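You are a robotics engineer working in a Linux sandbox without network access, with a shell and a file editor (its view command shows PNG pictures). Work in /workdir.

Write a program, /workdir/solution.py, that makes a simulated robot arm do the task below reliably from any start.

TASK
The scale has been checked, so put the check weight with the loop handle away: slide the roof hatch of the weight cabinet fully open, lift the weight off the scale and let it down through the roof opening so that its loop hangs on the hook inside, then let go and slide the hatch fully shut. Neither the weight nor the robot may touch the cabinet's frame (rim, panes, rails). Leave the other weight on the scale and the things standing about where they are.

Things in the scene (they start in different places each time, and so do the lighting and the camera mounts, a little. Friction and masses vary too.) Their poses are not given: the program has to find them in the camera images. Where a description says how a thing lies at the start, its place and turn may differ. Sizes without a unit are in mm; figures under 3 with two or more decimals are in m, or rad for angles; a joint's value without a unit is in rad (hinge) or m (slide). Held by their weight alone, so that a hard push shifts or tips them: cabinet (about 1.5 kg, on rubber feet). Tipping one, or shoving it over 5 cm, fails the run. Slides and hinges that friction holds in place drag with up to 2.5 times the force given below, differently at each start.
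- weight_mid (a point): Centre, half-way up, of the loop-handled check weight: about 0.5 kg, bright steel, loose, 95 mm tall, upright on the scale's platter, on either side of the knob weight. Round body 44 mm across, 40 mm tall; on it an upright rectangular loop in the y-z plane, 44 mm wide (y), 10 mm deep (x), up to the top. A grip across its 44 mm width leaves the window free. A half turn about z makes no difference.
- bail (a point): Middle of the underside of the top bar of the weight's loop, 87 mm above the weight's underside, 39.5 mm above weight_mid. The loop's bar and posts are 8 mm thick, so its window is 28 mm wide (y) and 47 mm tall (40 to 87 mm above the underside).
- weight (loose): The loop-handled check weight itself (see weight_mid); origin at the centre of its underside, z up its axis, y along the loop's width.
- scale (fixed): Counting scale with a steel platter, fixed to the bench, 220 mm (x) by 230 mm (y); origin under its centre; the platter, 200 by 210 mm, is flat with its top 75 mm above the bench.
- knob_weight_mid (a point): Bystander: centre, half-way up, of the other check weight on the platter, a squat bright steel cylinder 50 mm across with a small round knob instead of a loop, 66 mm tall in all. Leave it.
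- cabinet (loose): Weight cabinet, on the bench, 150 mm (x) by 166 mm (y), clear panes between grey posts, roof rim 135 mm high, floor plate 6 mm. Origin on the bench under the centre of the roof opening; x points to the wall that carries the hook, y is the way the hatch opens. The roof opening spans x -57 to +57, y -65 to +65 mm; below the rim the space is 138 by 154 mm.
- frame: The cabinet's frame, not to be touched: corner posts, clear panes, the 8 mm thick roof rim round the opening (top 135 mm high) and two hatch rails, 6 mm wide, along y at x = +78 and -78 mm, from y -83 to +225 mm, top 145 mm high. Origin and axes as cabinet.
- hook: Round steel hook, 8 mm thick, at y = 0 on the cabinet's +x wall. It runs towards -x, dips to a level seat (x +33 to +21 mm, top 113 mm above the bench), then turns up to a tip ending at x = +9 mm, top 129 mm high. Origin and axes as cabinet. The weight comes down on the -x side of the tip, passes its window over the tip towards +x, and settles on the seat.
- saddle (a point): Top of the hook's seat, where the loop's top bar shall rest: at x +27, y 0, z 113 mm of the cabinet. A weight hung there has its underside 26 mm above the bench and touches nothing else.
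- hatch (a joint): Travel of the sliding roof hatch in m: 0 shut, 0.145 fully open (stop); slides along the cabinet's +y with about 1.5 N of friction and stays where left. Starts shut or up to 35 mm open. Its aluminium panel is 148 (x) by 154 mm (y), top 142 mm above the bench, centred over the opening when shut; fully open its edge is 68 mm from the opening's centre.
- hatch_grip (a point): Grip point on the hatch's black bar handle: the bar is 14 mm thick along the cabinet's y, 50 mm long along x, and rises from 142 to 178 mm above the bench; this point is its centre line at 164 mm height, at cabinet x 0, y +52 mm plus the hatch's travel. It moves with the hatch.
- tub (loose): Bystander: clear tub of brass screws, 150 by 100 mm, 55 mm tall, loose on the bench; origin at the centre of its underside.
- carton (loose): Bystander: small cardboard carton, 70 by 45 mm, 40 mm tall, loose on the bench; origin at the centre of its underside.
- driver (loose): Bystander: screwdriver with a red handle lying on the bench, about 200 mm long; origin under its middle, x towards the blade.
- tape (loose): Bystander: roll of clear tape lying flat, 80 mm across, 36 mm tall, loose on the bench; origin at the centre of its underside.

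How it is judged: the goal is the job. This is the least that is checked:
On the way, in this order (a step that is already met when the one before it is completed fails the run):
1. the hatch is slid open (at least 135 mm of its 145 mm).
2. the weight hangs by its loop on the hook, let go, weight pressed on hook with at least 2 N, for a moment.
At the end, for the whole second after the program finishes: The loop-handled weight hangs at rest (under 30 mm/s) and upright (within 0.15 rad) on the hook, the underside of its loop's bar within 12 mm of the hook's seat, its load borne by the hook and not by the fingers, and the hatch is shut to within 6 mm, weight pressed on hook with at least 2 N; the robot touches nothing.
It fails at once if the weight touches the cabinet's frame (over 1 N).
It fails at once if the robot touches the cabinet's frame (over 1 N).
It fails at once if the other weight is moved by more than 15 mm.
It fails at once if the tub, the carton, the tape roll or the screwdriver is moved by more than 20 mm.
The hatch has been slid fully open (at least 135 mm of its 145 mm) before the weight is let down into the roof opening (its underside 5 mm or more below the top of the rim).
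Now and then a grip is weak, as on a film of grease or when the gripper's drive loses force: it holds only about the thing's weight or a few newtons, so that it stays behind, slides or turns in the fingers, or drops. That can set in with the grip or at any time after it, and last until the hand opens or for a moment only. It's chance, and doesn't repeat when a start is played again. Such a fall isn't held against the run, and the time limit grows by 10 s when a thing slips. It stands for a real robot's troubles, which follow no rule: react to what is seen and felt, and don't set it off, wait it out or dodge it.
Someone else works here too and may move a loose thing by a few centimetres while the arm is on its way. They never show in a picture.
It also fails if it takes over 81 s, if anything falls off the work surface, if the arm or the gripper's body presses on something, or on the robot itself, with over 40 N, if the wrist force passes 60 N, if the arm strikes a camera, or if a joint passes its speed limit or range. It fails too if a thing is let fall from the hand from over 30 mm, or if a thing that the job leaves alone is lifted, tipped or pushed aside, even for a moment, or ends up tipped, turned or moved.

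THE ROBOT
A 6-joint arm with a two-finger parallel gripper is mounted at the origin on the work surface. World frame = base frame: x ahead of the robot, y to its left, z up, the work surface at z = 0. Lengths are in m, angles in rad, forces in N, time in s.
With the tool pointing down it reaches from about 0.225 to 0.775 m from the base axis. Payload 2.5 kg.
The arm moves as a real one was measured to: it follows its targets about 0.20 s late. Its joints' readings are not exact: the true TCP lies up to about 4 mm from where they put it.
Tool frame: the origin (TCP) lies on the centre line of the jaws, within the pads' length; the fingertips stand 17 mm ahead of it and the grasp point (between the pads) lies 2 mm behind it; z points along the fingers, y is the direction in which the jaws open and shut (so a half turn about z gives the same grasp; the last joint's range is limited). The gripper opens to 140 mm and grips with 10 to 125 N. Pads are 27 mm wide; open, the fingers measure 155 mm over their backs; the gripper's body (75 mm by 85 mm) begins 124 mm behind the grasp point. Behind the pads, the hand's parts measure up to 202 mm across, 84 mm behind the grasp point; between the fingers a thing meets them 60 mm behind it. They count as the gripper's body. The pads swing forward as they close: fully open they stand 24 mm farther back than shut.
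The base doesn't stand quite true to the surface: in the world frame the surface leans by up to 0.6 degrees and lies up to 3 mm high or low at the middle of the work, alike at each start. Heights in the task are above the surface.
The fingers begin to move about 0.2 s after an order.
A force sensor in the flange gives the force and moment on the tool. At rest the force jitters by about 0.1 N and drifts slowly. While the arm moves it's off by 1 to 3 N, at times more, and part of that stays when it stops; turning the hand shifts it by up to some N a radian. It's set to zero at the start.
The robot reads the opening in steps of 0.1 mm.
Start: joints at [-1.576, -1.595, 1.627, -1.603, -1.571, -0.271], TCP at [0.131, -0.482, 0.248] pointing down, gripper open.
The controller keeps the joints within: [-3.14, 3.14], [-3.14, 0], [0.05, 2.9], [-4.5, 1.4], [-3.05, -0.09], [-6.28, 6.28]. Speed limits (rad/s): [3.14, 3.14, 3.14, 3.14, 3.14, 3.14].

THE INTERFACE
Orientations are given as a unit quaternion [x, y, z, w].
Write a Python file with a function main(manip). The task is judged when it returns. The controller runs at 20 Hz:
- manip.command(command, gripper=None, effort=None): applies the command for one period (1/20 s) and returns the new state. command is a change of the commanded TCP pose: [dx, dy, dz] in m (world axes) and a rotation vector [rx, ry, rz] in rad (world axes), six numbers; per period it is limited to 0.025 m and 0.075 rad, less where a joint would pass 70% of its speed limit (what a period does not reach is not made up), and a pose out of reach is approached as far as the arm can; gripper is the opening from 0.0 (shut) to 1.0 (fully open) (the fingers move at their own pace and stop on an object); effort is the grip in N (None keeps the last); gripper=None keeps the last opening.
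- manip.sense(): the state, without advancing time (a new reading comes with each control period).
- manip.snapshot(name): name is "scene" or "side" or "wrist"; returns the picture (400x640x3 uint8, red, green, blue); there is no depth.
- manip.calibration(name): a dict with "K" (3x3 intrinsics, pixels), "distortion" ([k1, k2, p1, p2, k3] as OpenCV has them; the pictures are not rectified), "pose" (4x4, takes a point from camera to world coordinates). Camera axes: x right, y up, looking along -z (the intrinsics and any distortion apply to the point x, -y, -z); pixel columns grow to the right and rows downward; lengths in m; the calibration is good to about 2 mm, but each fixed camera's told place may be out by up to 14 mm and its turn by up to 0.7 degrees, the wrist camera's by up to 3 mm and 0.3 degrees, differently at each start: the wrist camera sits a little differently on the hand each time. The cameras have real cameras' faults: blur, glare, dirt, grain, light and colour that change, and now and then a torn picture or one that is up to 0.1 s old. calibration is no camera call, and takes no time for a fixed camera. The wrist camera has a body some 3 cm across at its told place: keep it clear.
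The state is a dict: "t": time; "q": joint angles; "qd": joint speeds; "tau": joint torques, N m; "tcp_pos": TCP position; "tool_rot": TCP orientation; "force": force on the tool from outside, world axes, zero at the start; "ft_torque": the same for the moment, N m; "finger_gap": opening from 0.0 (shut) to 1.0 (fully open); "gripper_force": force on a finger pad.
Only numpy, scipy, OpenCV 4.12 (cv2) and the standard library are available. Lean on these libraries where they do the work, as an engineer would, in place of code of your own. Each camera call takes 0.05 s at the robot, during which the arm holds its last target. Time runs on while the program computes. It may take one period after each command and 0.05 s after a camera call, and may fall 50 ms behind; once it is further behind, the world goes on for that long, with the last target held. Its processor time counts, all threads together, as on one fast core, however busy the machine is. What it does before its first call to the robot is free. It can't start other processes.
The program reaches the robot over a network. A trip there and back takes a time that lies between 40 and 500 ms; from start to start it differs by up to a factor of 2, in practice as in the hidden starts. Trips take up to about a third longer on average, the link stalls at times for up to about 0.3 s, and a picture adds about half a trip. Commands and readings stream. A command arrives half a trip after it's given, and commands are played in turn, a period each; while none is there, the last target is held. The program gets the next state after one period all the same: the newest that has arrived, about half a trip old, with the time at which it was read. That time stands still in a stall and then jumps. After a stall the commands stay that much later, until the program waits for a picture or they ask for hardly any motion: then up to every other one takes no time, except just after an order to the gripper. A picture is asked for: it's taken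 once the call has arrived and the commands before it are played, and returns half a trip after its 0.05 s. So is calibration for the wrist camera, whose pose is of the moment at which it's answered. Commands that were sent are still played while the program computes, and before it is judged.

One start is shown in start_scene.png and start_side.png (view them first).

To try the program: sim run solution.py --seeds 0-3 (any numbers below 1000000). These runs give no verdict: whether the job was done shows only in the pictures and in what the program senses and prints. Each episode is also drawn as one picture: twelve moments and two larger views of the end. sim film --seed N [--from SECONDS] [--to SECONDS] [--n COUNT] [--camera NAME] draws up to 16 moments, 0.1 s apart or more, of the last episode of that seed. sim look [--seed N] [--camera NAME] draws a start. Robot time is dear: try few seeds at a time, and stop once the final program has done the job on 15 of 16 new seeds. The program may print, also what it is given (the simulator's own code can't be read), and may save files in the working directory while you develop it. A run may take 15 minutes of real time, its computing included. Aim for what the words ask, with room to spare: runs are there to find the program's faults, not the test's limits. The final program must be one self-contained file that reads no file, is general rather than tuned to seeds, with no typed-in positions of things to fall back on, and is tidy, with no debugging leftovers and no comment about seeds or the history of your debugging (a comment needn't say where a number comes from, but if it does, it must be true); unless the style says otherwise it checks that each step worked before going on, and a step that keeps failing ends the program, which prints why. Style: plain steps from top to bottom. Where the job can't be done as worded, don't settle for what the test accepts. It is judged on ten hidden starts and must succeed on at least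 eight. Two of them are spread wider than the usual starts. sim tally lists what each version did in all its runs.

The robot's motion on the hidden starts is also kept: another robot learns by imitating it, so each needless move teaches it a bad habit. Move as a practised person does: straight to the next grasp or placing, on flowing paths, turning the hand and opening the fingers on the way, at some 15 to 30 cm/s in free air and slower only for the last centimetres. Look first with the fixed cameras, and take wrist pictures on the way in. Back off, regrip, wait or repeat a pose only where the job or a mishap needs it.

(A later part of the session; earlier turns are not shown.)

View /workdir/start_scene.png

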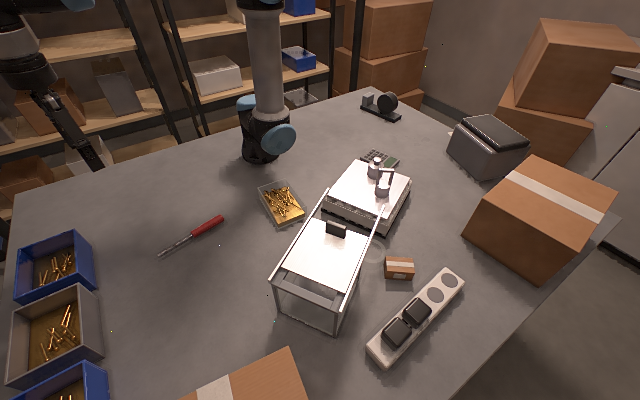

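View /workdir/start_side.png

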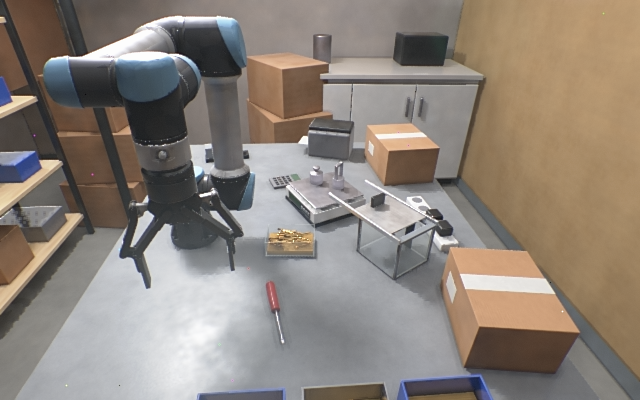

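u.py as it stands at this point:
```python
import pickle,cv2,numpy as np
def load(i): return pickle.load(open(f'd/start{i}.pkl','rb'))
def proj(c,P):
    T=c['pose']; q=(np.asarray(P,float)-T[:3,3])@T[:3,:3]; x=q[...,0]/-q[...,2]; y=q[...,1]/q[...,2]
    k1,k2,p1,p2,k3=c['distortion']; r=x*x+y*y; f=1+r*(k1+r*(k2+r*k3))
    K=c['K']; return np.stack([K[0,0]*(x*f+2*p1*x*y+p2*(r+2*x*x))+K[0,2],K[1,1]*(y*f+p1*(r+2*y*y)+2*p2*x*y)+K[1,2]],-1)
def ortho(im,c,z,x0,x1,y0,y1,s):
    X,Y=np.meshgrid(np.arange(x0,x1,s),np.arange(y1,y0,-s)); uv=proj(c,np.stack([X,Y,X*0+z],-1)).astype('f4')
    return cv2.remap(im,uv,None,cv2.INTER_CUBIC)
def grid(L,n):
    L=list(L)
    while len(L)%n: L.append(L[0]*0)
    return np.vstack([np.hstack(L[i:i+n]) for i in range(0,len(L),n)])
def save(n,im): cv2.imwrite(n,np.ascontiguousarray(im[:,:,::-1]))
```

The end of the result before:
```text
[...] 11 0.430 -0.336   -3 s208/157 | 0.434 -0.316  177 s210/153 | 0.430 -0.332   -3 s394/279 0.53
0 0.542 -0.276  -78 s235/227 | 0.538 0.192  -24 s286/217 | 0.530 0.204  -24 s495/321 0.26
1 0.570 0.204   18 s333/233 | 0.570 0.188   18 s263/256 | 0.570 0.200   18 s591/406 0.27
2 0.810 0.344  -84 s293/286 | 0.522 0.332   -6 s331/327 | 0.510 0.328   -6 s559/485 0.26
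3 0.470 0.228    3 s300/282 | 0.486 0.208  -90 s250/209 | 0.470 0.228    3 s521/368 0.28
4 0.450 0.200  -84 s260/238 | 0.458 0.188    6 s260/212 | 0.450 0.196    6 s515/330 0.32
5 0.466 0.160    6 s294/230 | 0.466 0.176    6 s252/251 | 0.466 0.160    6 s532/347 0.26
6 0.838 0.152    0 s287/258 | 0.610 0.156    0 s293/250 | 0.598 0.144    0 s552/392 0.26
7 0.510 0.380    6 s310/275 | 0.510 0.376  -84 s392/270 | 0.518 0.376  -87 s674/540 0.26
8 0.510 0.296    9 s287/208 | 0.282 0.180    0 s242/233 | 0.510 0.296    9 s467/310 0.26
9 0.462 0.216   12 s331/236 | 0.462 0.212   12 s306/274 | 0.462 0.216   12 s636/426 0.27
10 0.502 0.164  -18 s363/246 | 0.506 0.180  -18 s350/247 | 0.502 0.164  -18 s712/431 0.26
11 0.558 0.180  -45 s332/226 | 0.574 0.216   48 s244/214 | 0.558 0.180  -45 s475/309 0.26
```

```bash
cd /workdir; cat > p1.py <<'E'
import numpy as np, cv2, pickle, os
from scipy.spatial.transform import Rotation as Ro
CAB={0:(.566,-.292,12,.53,.204),2:(.458,-.344,-18,.51,.328),4:(.554,-.24,24,.45,.196),7:(.574,-.348,9,.518,.376),5:(.642,-.136,-12,.466,.16),10:(.58,-.29,-28,.502,.164)}
def main(m):
    c=m.calibration('scene')
    sd=[i for i in range(12) if np.allclose(pickle.load(open(f'd/start{i}.pkl','rb'))['scene'][1]['pose'],c['pose'])][0]
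    x,y,a,sx,sy=CAB[sd]; a=np.radians(a)
    s=m.sense(); R=Ro.from_quat(s['tool_rot']).as_matrix()
    cur=np.r_[s['tcp_pos'],np.arctan2(R[1,0],R[0,0])]; log=[];pics=[]
    def go(p,g=None,v=.3):
        nonlocal cur
        p=np.array(p);n=int(max(np.linalg.norm((p-cur)[:3])/v,abs(p-cur)[3]/.9,.4)*20*1.3);p0=cur
        for k in list(range(1,n+1))+[n]*10:
            u=k/n;q=p0+(p-p0)*u*u*(3-2*u);d=q-cur;cur=q
            s=m.command([*d[:3],0,0,d[3]],g);log.append((cur,s))
    def pic():
        im=m.snapshot('wrist');pics.append((im,m.calibration('wrist'),m.sense()))
    pic()
    hx,hy=x-np.sin(a)*.07,y+np.cos(a)*.07
    go([hx,hy,.29,a],.35);pic()
    go([hx,hy,.23,a]);pic()
    go([sx-.03,sy,.28,0],.55);pic()
    go([sx-.03,sy,.225,.6]);pic()
    pickle.dump((log,pics),open(f'd/sv{sd}.pkl','wb'))
E
sim run p1.py --seeds 0,2,4,7,5,10; python3 - <<'E'
from u import *
P=[pickle.load(open(f'd/sv{i}.pkl','rb'))[1] for i in (0,2,4,7,5,10)]
save('a.png',grid([p[k][0] for k in (1,2) for p in P],3))
save('b.png',grid([p[k][0] for k in (3,4) for p in P],3))
E
```

View /workdir/a.png

View /workdir/b.png

```text
seed 0: ran (9.43 s)
  peaks (forces smoothed over 0.04 s; joint_speed as a share of its limit): {'wrist_N': 0.87, 'joint_speed': 0.31}
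seed 2: ran (9.91 s)
  peaks (forces smoothed over 0.04 s; joint_speed as a share of its limit): {'wrist_N': 0.88, 'joint_speed': 0.31}
seed 4: ran (9.61 s)
  peaks (forces smoothed over 0.04 s; joint_speed as a share of its limit): {'wrist_N': 0.93, 'joint_speed': 0.33}
seed 7: ran (10.38 s)
  peaks (forces smoothed over 0.04 s; joint_speed as a share of its limit): {'wrist_N': 0.88, 'joint_speed': 0.31}
seed 5: ran (9.69 s)
  peaks (forces smoothed over 0.04 s; joint_speed as a share of its limit): {'wrist_N': 1.08, 'joint_speed': 0.31}
seed 10: ran (9.59 s)
  peaks (forces smoothed over 0.04 s; joint_speed as a share of its limit): {'wrist_N': 1.62, 'joint_speed': 0.31}
seed 0 drawn, picture: /workdir/pics/film_19_0.png
seed 2 drawn, picture: /workdir/pics/film_19_2.png
seed 4 drawn, picture: /workdir/pics/film_19_4.png
seed 5 drawn, picture: /workdir/pics/film_19_5.png
seed 7 drawn, picture: /workdir/pics/film_19_7.png
seed 10 drawn, picture: /workdir/pics/film_19_10.png
6 run
```

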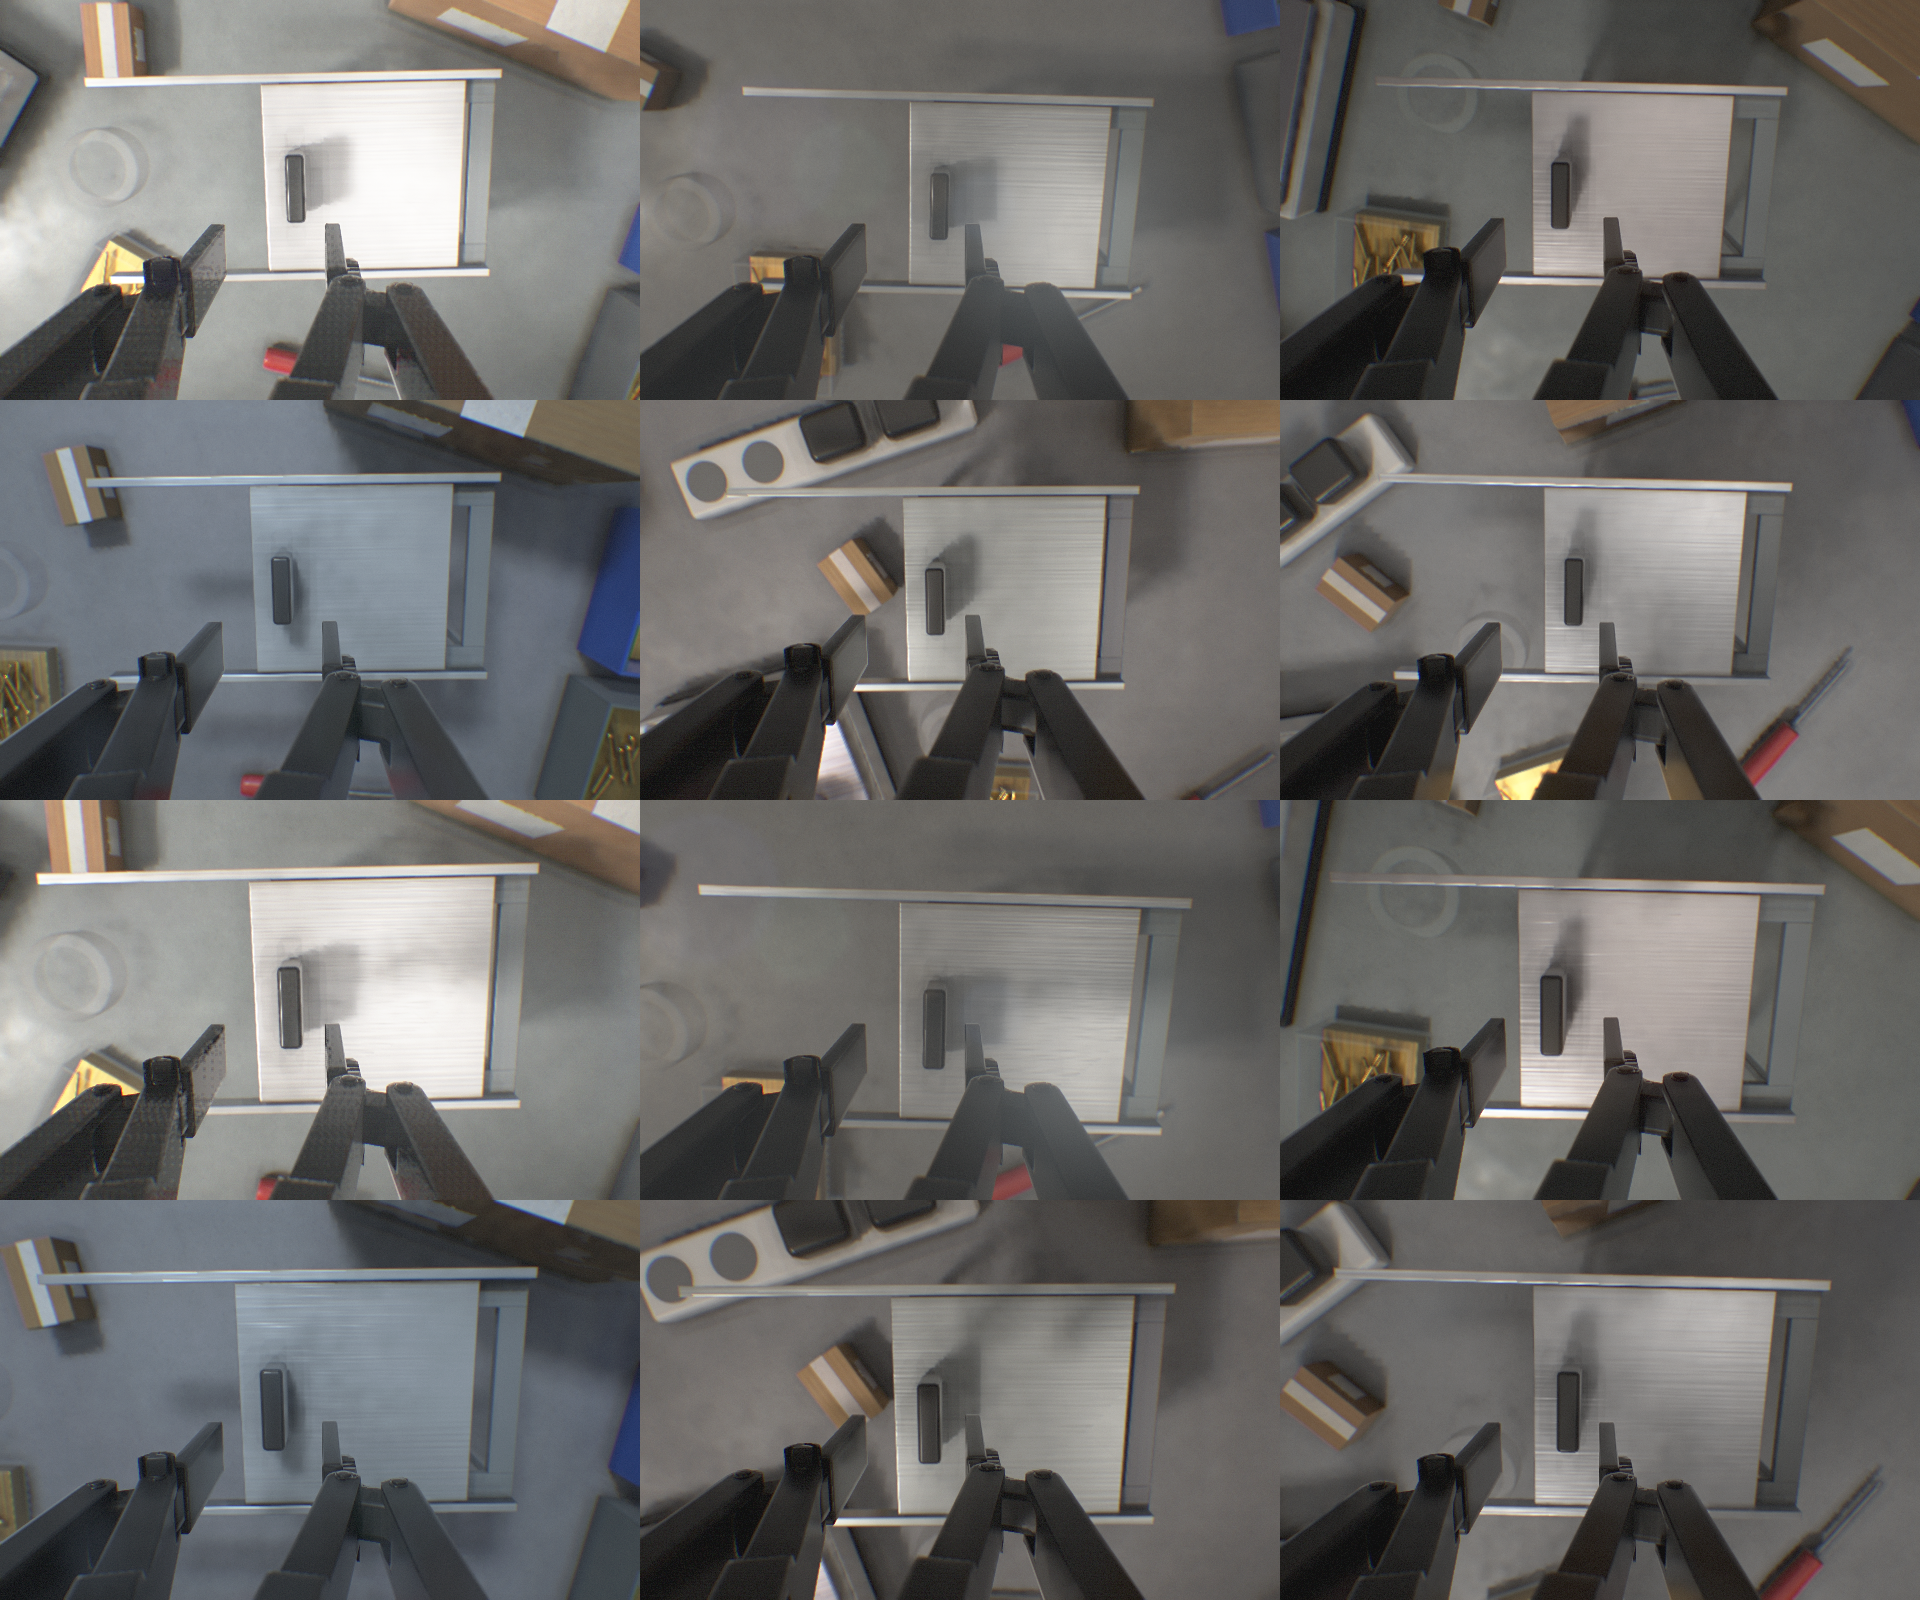

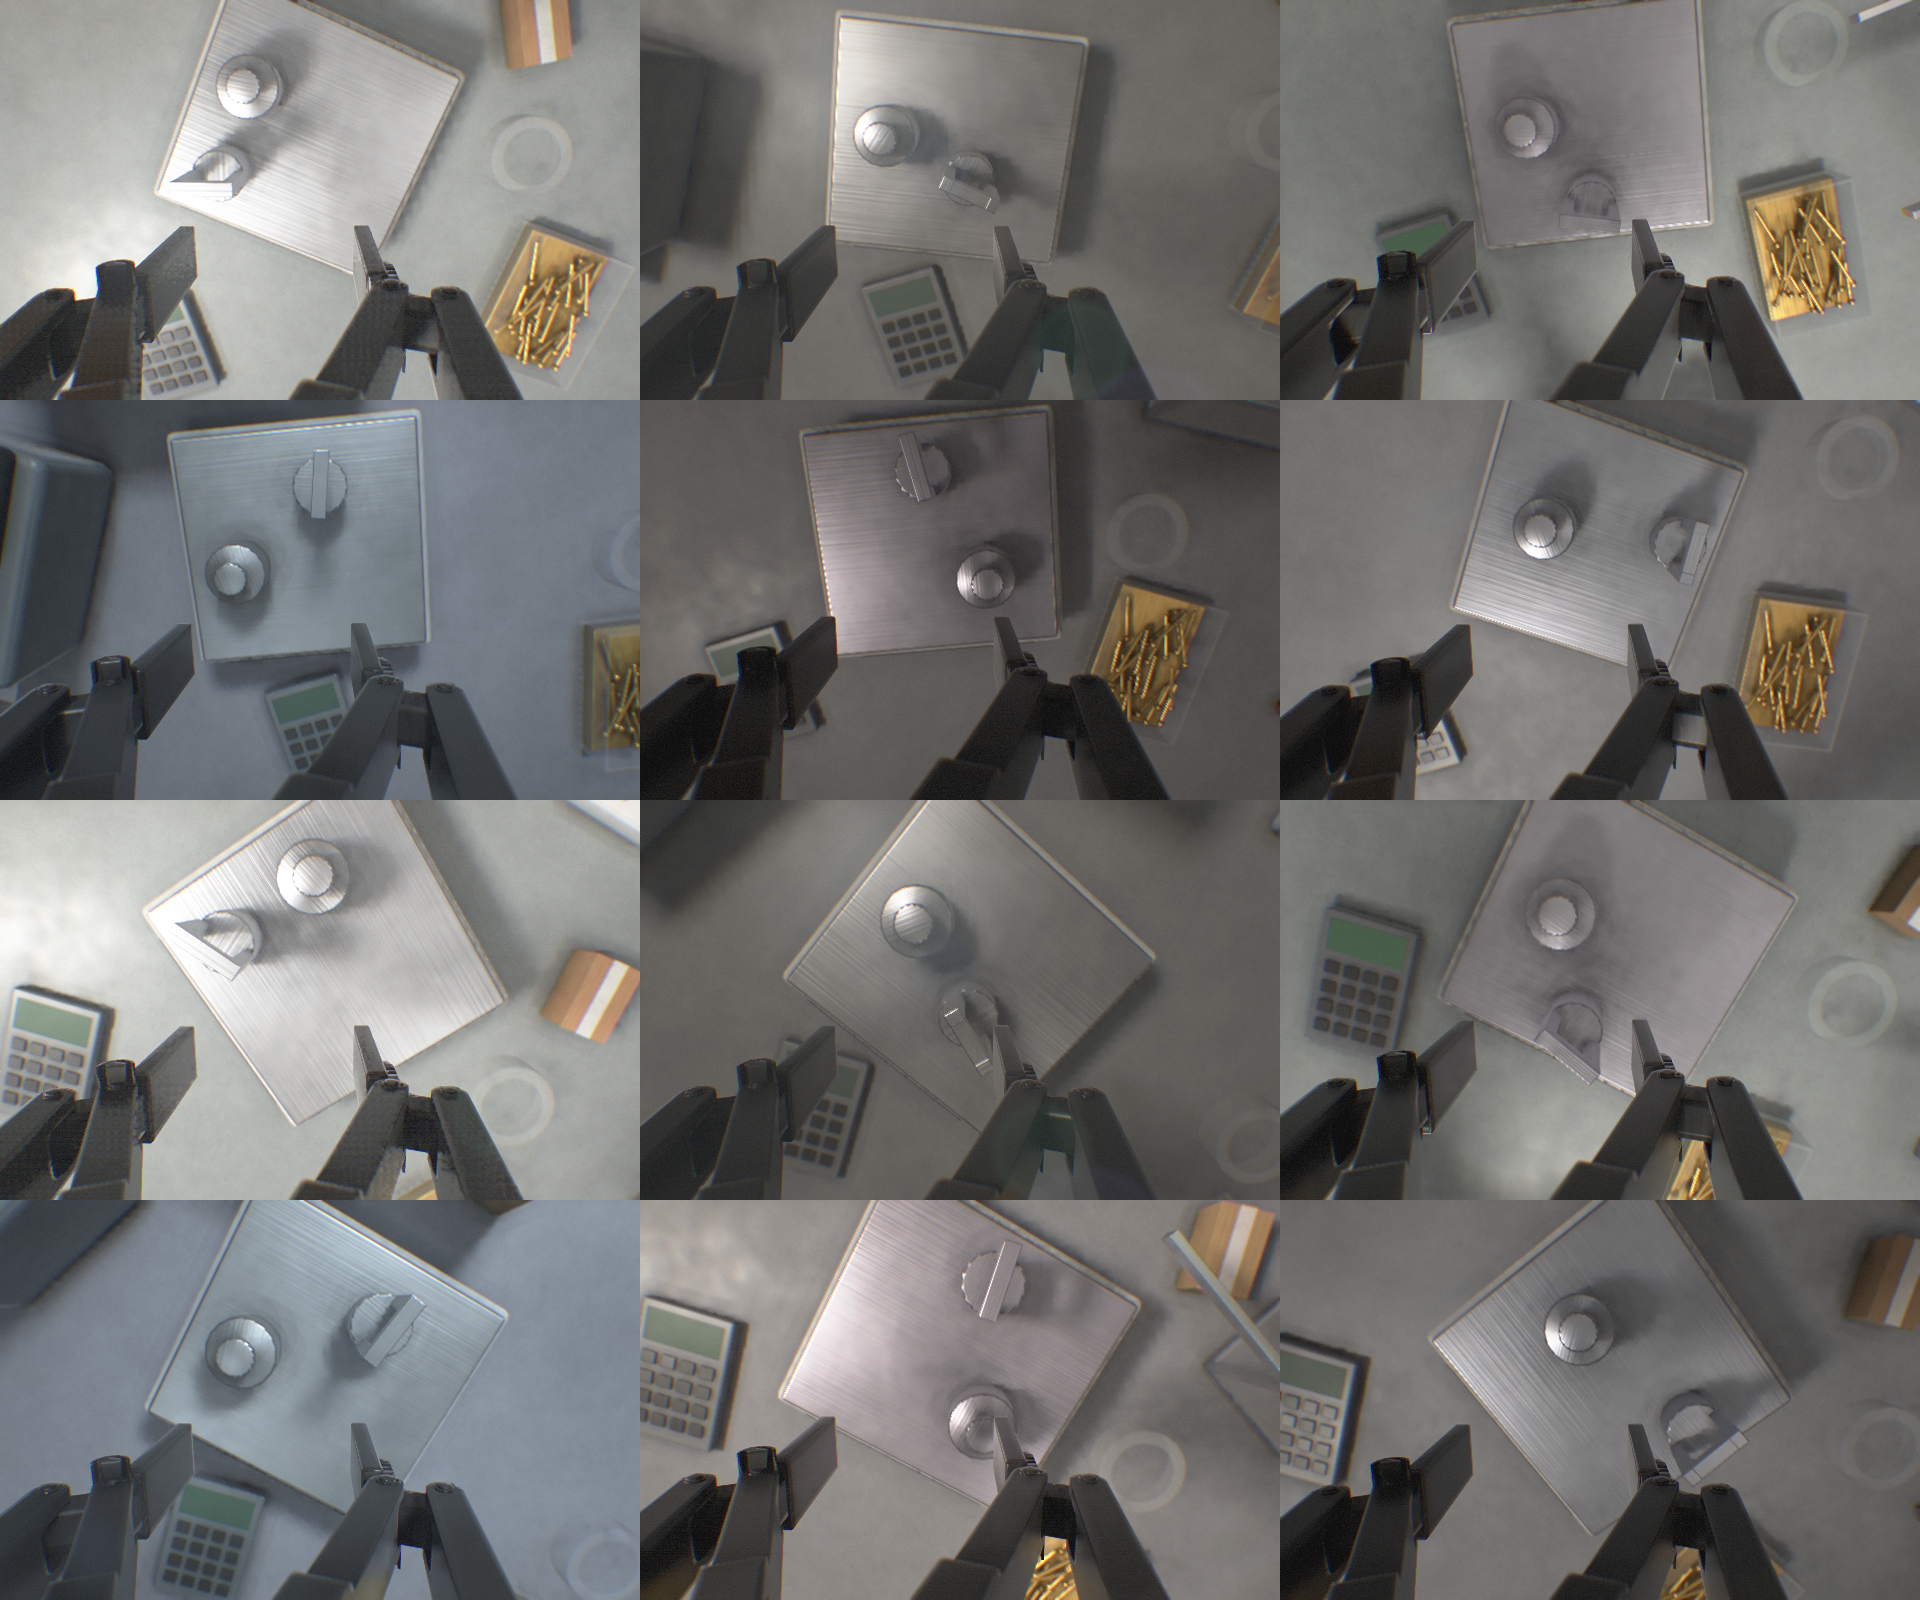

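```bash
cd /workdir; python3 - <<'E'
from u import *
np.set_printoptions(precision=4,suppress=True,linewidth=170)
D=[pickle.load(open(f'd/sv{i}.pkl','rb')) for i in (0,2,4,7,5,10)]
P=[d[1] for d in D]
def cr(im,x,y,r=60,f=4): return cv2.resize(im[y-r:y+r,x-r:x+r],None,fx=f,fy=f,interpolation=cv2.INTER_CUBIC)
L=[cr(P[0][4][0],220,140),cr(P[1][4][0],330,225),cr(P[2][4][0],295,230),cr(P[2][3][0],310,200),cr(P[3][4][0],385,125),cr(P[5][4][0],415,235),cr(P[0][2][0],490,110),cr(P[3][2][0],490,110),cr(P[0][2][0],310,220),cr(P[0][2][0],200,260),cr(P[0][0][0],100,260),cr(P[0][0][0],440,260)]
save('a.png',grid(L,4))
for c,s in D[0][0][:75:2]+D[0][0][-14:]: print(round(s['t'],3),c,s['tcp_pos']-c[:3],s['force'],round(s['finger_gap'],3))
from scipy.spatial.transform import Rotation as Ro
for p in P[:3]:
  for im,c,s in p:
    T=np.eye(4);T[:3,:3]=Ro.from_quat(s['tool_rot']).as_matrix();T[:3,3]=s['tcp_pos'];H=np.linalg.inv(T)@c['pose'];print(H[:3,3],Ro.from_matrix(H[:3,:3]).as_quat(),s['finger_gap'])
E
```

View /workdir/a.png

```text
0.192 [ 0.132  -0.482   0.2483 -1.3026] [-0.0007 -0.0004 -0.0001] [0.0669 0.0267 0.0205] 1.0
0.292 [ 0.1372 -0.4788  0.2488 -1.2839] [-0.0057 -0.0035 -0.0006] [-0.0362 -0.4447 -0.12  ] 1.0
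0.392 [ 0.1471 -0.4728  0.2498 -1.2483] [-0.0142 -0.0088 -0.0014] [-1.1573 -0.6074  0.3354] 0.994
0.492 [ 0.1611 -0.4641  0.2512 -1.1977] [-0.0238 -0.0147 -0.0024] [-1.0662 -0.2082 -0.3892] 0.826
0.592 [ 0.1788 -0.4532  0.2529 -1.1337] [-0.0329 -0.0204 -0.0033] [-2.3767 -0.1239 -1.1991] 0.647
0.692 [ 0.1998 -0.4403  0.255  -1.0584] [-0.0412 -0.0257 -0.0042] [-2.7164  0.0443 -0.3423] 0.468
0.792 [ 0.2233 -0.4258  0.2574 -0.9734] [-0.0484 -0.0304 -0.0049] [-2.7572  0.211  -0.8214] 0.351
0.892 [ 0.249  -0.4099  0.2599 -0.8807] [-0.0544 -0.0343 -0.0055] [-3.1976 -0.8403 -1.3805] 0.35
0.992 [ 0.2764 -0.393   0.2626 -0.782 ] [-0.0593 -0.0376 -0.006 ] [-3.4222  0.2096 -0.6928] 0.35
1.092 [ 0.3049 -0.3755  0.2655 -0.6793] [-0.0631 -0.0402 -0.0063] [-4.2872 -0.2628 -0.1127] 0.35
1.192 [ 0.3341 -0.3575  0.2684 -0.5742] [-0.0656 -0.042  -0.0066] [-4.4493 -0.5915 -0.323 ] 0.35
1.292 [ 0.3633 -0.3395  0.2713 -0.4687] [-0.067  -0.0431 -0.0067] [-6.6994 -1.3777 -0.1945] 0.35
1.392 [ 0.3922 -0.3217  0.2742 -0.3645] [-0.0673 -0.0433 -0.0067] [-6.2965 -0.0703 -0.6126] 0.35
1.492 [ 0.4202 -0.3044  0.2769 -0.2636] [-0.0664 -0.0429 -0.0066] [-6.3717 -0.8106  0.0468] 0.35
1.583 [ 0.4468 -0.288   0.2796 -0.1676] [-0.0667 -0.043  -0.0065] [-7.4778 -1.0658  0.3054] 0.35
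1.692 [ 0.4716 -0.2728  0.2821 -0.0786] [-0.0611 -0.0395 -0.0059] [-8.1452 -3.0909 -0.7919] 0.35
1.792 [ 0.4939 -0.259   0.2843  0.0018] [-0.0567 -0.0367 -0.0054] [-9.5913 -2.6981 -0.7927] 0.35
1.892 [ 0.5132 -0.2471  0.2862  0.0717] [-0.051  -0.033  -0.0048] [-7.6903 -3.5903  0.2025] 0.35
1.992 [ 0.5292 -0.2372  0.2878  0.1292] [-0.0442 -0.0286 -0.0041] [-8.9896 -3.9039 -0.034 ] 0.35
2.092 [ 0.5412 -0.2298  0.289   0.1726] [-0.0361 -0.0233 -0.0034] [-9.3312 -4.63   -0.3596] 0.35
2.192 [ 0.5488 -0.2252  0.2897  0.1999] [-0.0269 -0.0174 -0.0025] [-10.0605  -5.2746  -0.1966] 0.35
2.292 [ 0.5514 -0.2235  0.29    0.2094] [-0.0165 -0.0107 -0.0015] [-9.2082 -5.0496  0.1306] 0.35
2.392 [ 0.5514 -0.2235  0.29    0.2094] [-0.0077 -0.005  -0.0008] [-9.9118 -6.1684 -0.6439] 0.35
2.492 [ 0.5514 -0.2235  0.29    0.2094] [-0.0031 -0.002  -0.0003] [-10.2186  -6.3826  -0.6926] 0.35
2.592 [ 0.5514 -0.2235  0.29    0.2094] [-0.0012 -0.0007 -0.0002] [-10.1487  -6.3161  -0.185 ] 0.35
2.692 [ 0.5514 -0.2235  0.29    0.2094] [-0.0004 -0.0003 -0.0001] [-10.16    -6.3988  -0.3177] 0.35
2.792 [ 0.5514 -0.2235  0.29    0.2094] [-0.0002 -0.0001 -0.    ] [-10.1636  -6.3136  -0.3677] 0.35
3.05 [ 0.5514 -0.2235  0.2838  0.2094] [-0.     -0.      0.0062] [-10.0851  -6.5743  -0.2357] 0.35
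3.15 [ 0.5514 -0.2235  0.2689  0.2094] [ 0.   -0.    0.02] [-10.01    -6.6037   0.1698] 0.35
3.25 [ 0.5514 -0.2235  0.2511  0.2094] [ 0.0002 -0.0001  0.0319] [-9.8576 -6.5051  1.4983] 0.35
3.35 [ 0.5514 -0.2235  0.2362  0.2094] [ 0.0003 -0.0002  0.035 ] [-10.2614  -7.1892   1.0049] 0.35
3.45 [ 0.5514 -0.2235  0.23    0.2094] [ 0.0003 -0.0002  0.0264] [-10.3061  -6.2133   0.9276] 0.35
3.542 [ 0.5514 -0.2235  0.23    0.2094] [ 0.0002 -0.0001  0.014 ] [-9.6283 -6.4139 -1.5047] 0.35
3.65 [ 0.5514 -0.2235  0.23    0.2094] [0.     0.     0.0053] [-10.2185  -6.2547  -0.7033] 0.35
3.75 [ 0.5514 -0.2235  0.23    0.2094] [ 0.     -0.      0.0021] [-9.9483 -6.1155 -0.4031] 0.35
3.85 [ 0.5514 -0.2235  0.23    0.2094] [-0.      0.      0.0008] [-9.9532 -6.4164  0.26  ] 0.35
3.95 [ 0.5514 -0.2235  0.23    0.2094] [-0.      0.      0.0003] [-10.0577  -6.2309   0.1999] 0.35
4.2 [ 0.551  -0.2199  0.2304  0.2077] [ 0.0004 -0.0036 -0.0004] [-10.0994  -6.1445   0.437 ] 0.35
7.308 [0.5    0.204  0.2295 0.5505] [0.0001 0.     0.019 ] [-9.8931 -7.1686  0.2998] 0.55
7.358 [0.5    0.204  0.2271 0.577 ] [0.0001 0.     0.017 ] [-9.8966 -7.7178  0.6671] 0.55
7.408 [0.5    0.204  0.2255 0.594 ] [0.0001 0.     0.0144] [-10.6082  -7.5645   0.3639] 0.55
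7.458 [0.5   0.204 0.225 0.6  ] [0.0001 0.     0.0112] [-10.3438  -7.6471   0.1804] 0.55
7.508 [0.5   0.204 0.225 0.6  ] [0.     0.     0.0079] [-10.3902  -8.2522  -0.2085] 0.55
7.558 [0.5   0.204 0.225 0.6  ] [-0.     -0.      0.0053] [-9.8866 -8.6254 -0.1894] 0.55
7.608 [0.5   0.204 0.225 0.6  ] [-0.     -0.      0.0034] [-10.1617  -9.1078  -0.4435] 0.55
7.658 [0.5   0.204 0.225 0.6  ] [0.     0.     0.0022] [-10.2128  -9.3241  -0.0143] 0.55
7.708 [0.5   0.204 0.225 0.6  ] [-0.      0.      0.0013] [-10.1969  -9.0099  -0.0341] 0.55
7.758 [0.5   0.204 0.225 0.6  ] [-0.      0.      0.0008] [-10.0091  -9.0987   0.2212] 0.55
7.808 [0.5   0.204 0.225 0.6  ] [-0.      0.      0.0005] [-9.795  -9.2665 -0.0338] 0.55
7.858 [0.5   0.204 0.225 0.6  ] [-0.      0.      0.0003] [-9.8388 -9.4566  0.4538] 0.55
7.908 [0.5   0.204 0.225 0.6  ] [-0.      0.      0.0002] [-9.9356 -9.316   0.3835] 0.55
7.958 [0.5   0.204 0.225 0.6  ] [ 0.     -0.      0.0001] [-10.0047  -9.4654   0.27  ] 0.55
[ 0.0721  0.0239 -0.2073] [0.7031 0.7029 0.076  0.0768] 1.0004285714285712
[ 0.0721  0.0239 -0.2073] [0.7031 0.7029 0.076  0.0768] 0.3501499999999999
[ 0.0721  0.0239 -0.2073] [0.7031 0.7029 0.076  0.0768] 0.3501499999999999
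[ 0.0721  0.0239 -0.2073] [0.7031 0.7029 0.076  0.0768] 0.5502357142857142
[ 0.0721  0.0239 -0.2073] [0.7031 0.7029 0.076  0.0768] 0.5502357142857142
[ 0.0721  0.0239 -0.2073] [0.7031 0.7029 0.076  0.0768] 1.0004285714285712
[ 0.0721  0.0239 -0.2073] [0.7031 0.7029 0.076  0.0768] 0.3501499999999999
[ 0.0721  0.0239 -0.2073] [0.7031 0.7029 0.076  0.0768] 0.3501499999999999
[ 0.0721  0.0239 -0.2073] [0.7031 0.7029 0.076  0.0768] 0.5502357142857142
[ 0.0721  0.0239 -0.2073] [0.7031 0.7029 0.076  0.0768] 0.5502357142857142
[ 0.0721  0.0239 -0.2073] [0.7031 0.7029 0.076  0.0768] 1.0004285714285712
[ 0.072   0.0239 -0.2073] [0.7031 0.7029 0.076  0.0768] 0.3501499999999999
[ 0.0721  0.0239 -0.2073] [0.7031 0.7029 0.076  0.0768] 0.3501499999999999
[ 0.0721  0.0239 -0.2073] [0.7031 0.7029 0.076  0.0768] 0.5502357142857142
[ 0.0721  0.0239 -0.2073] [0.7031 0.7029 0.076  0.0768] 0.5502357142857142
```

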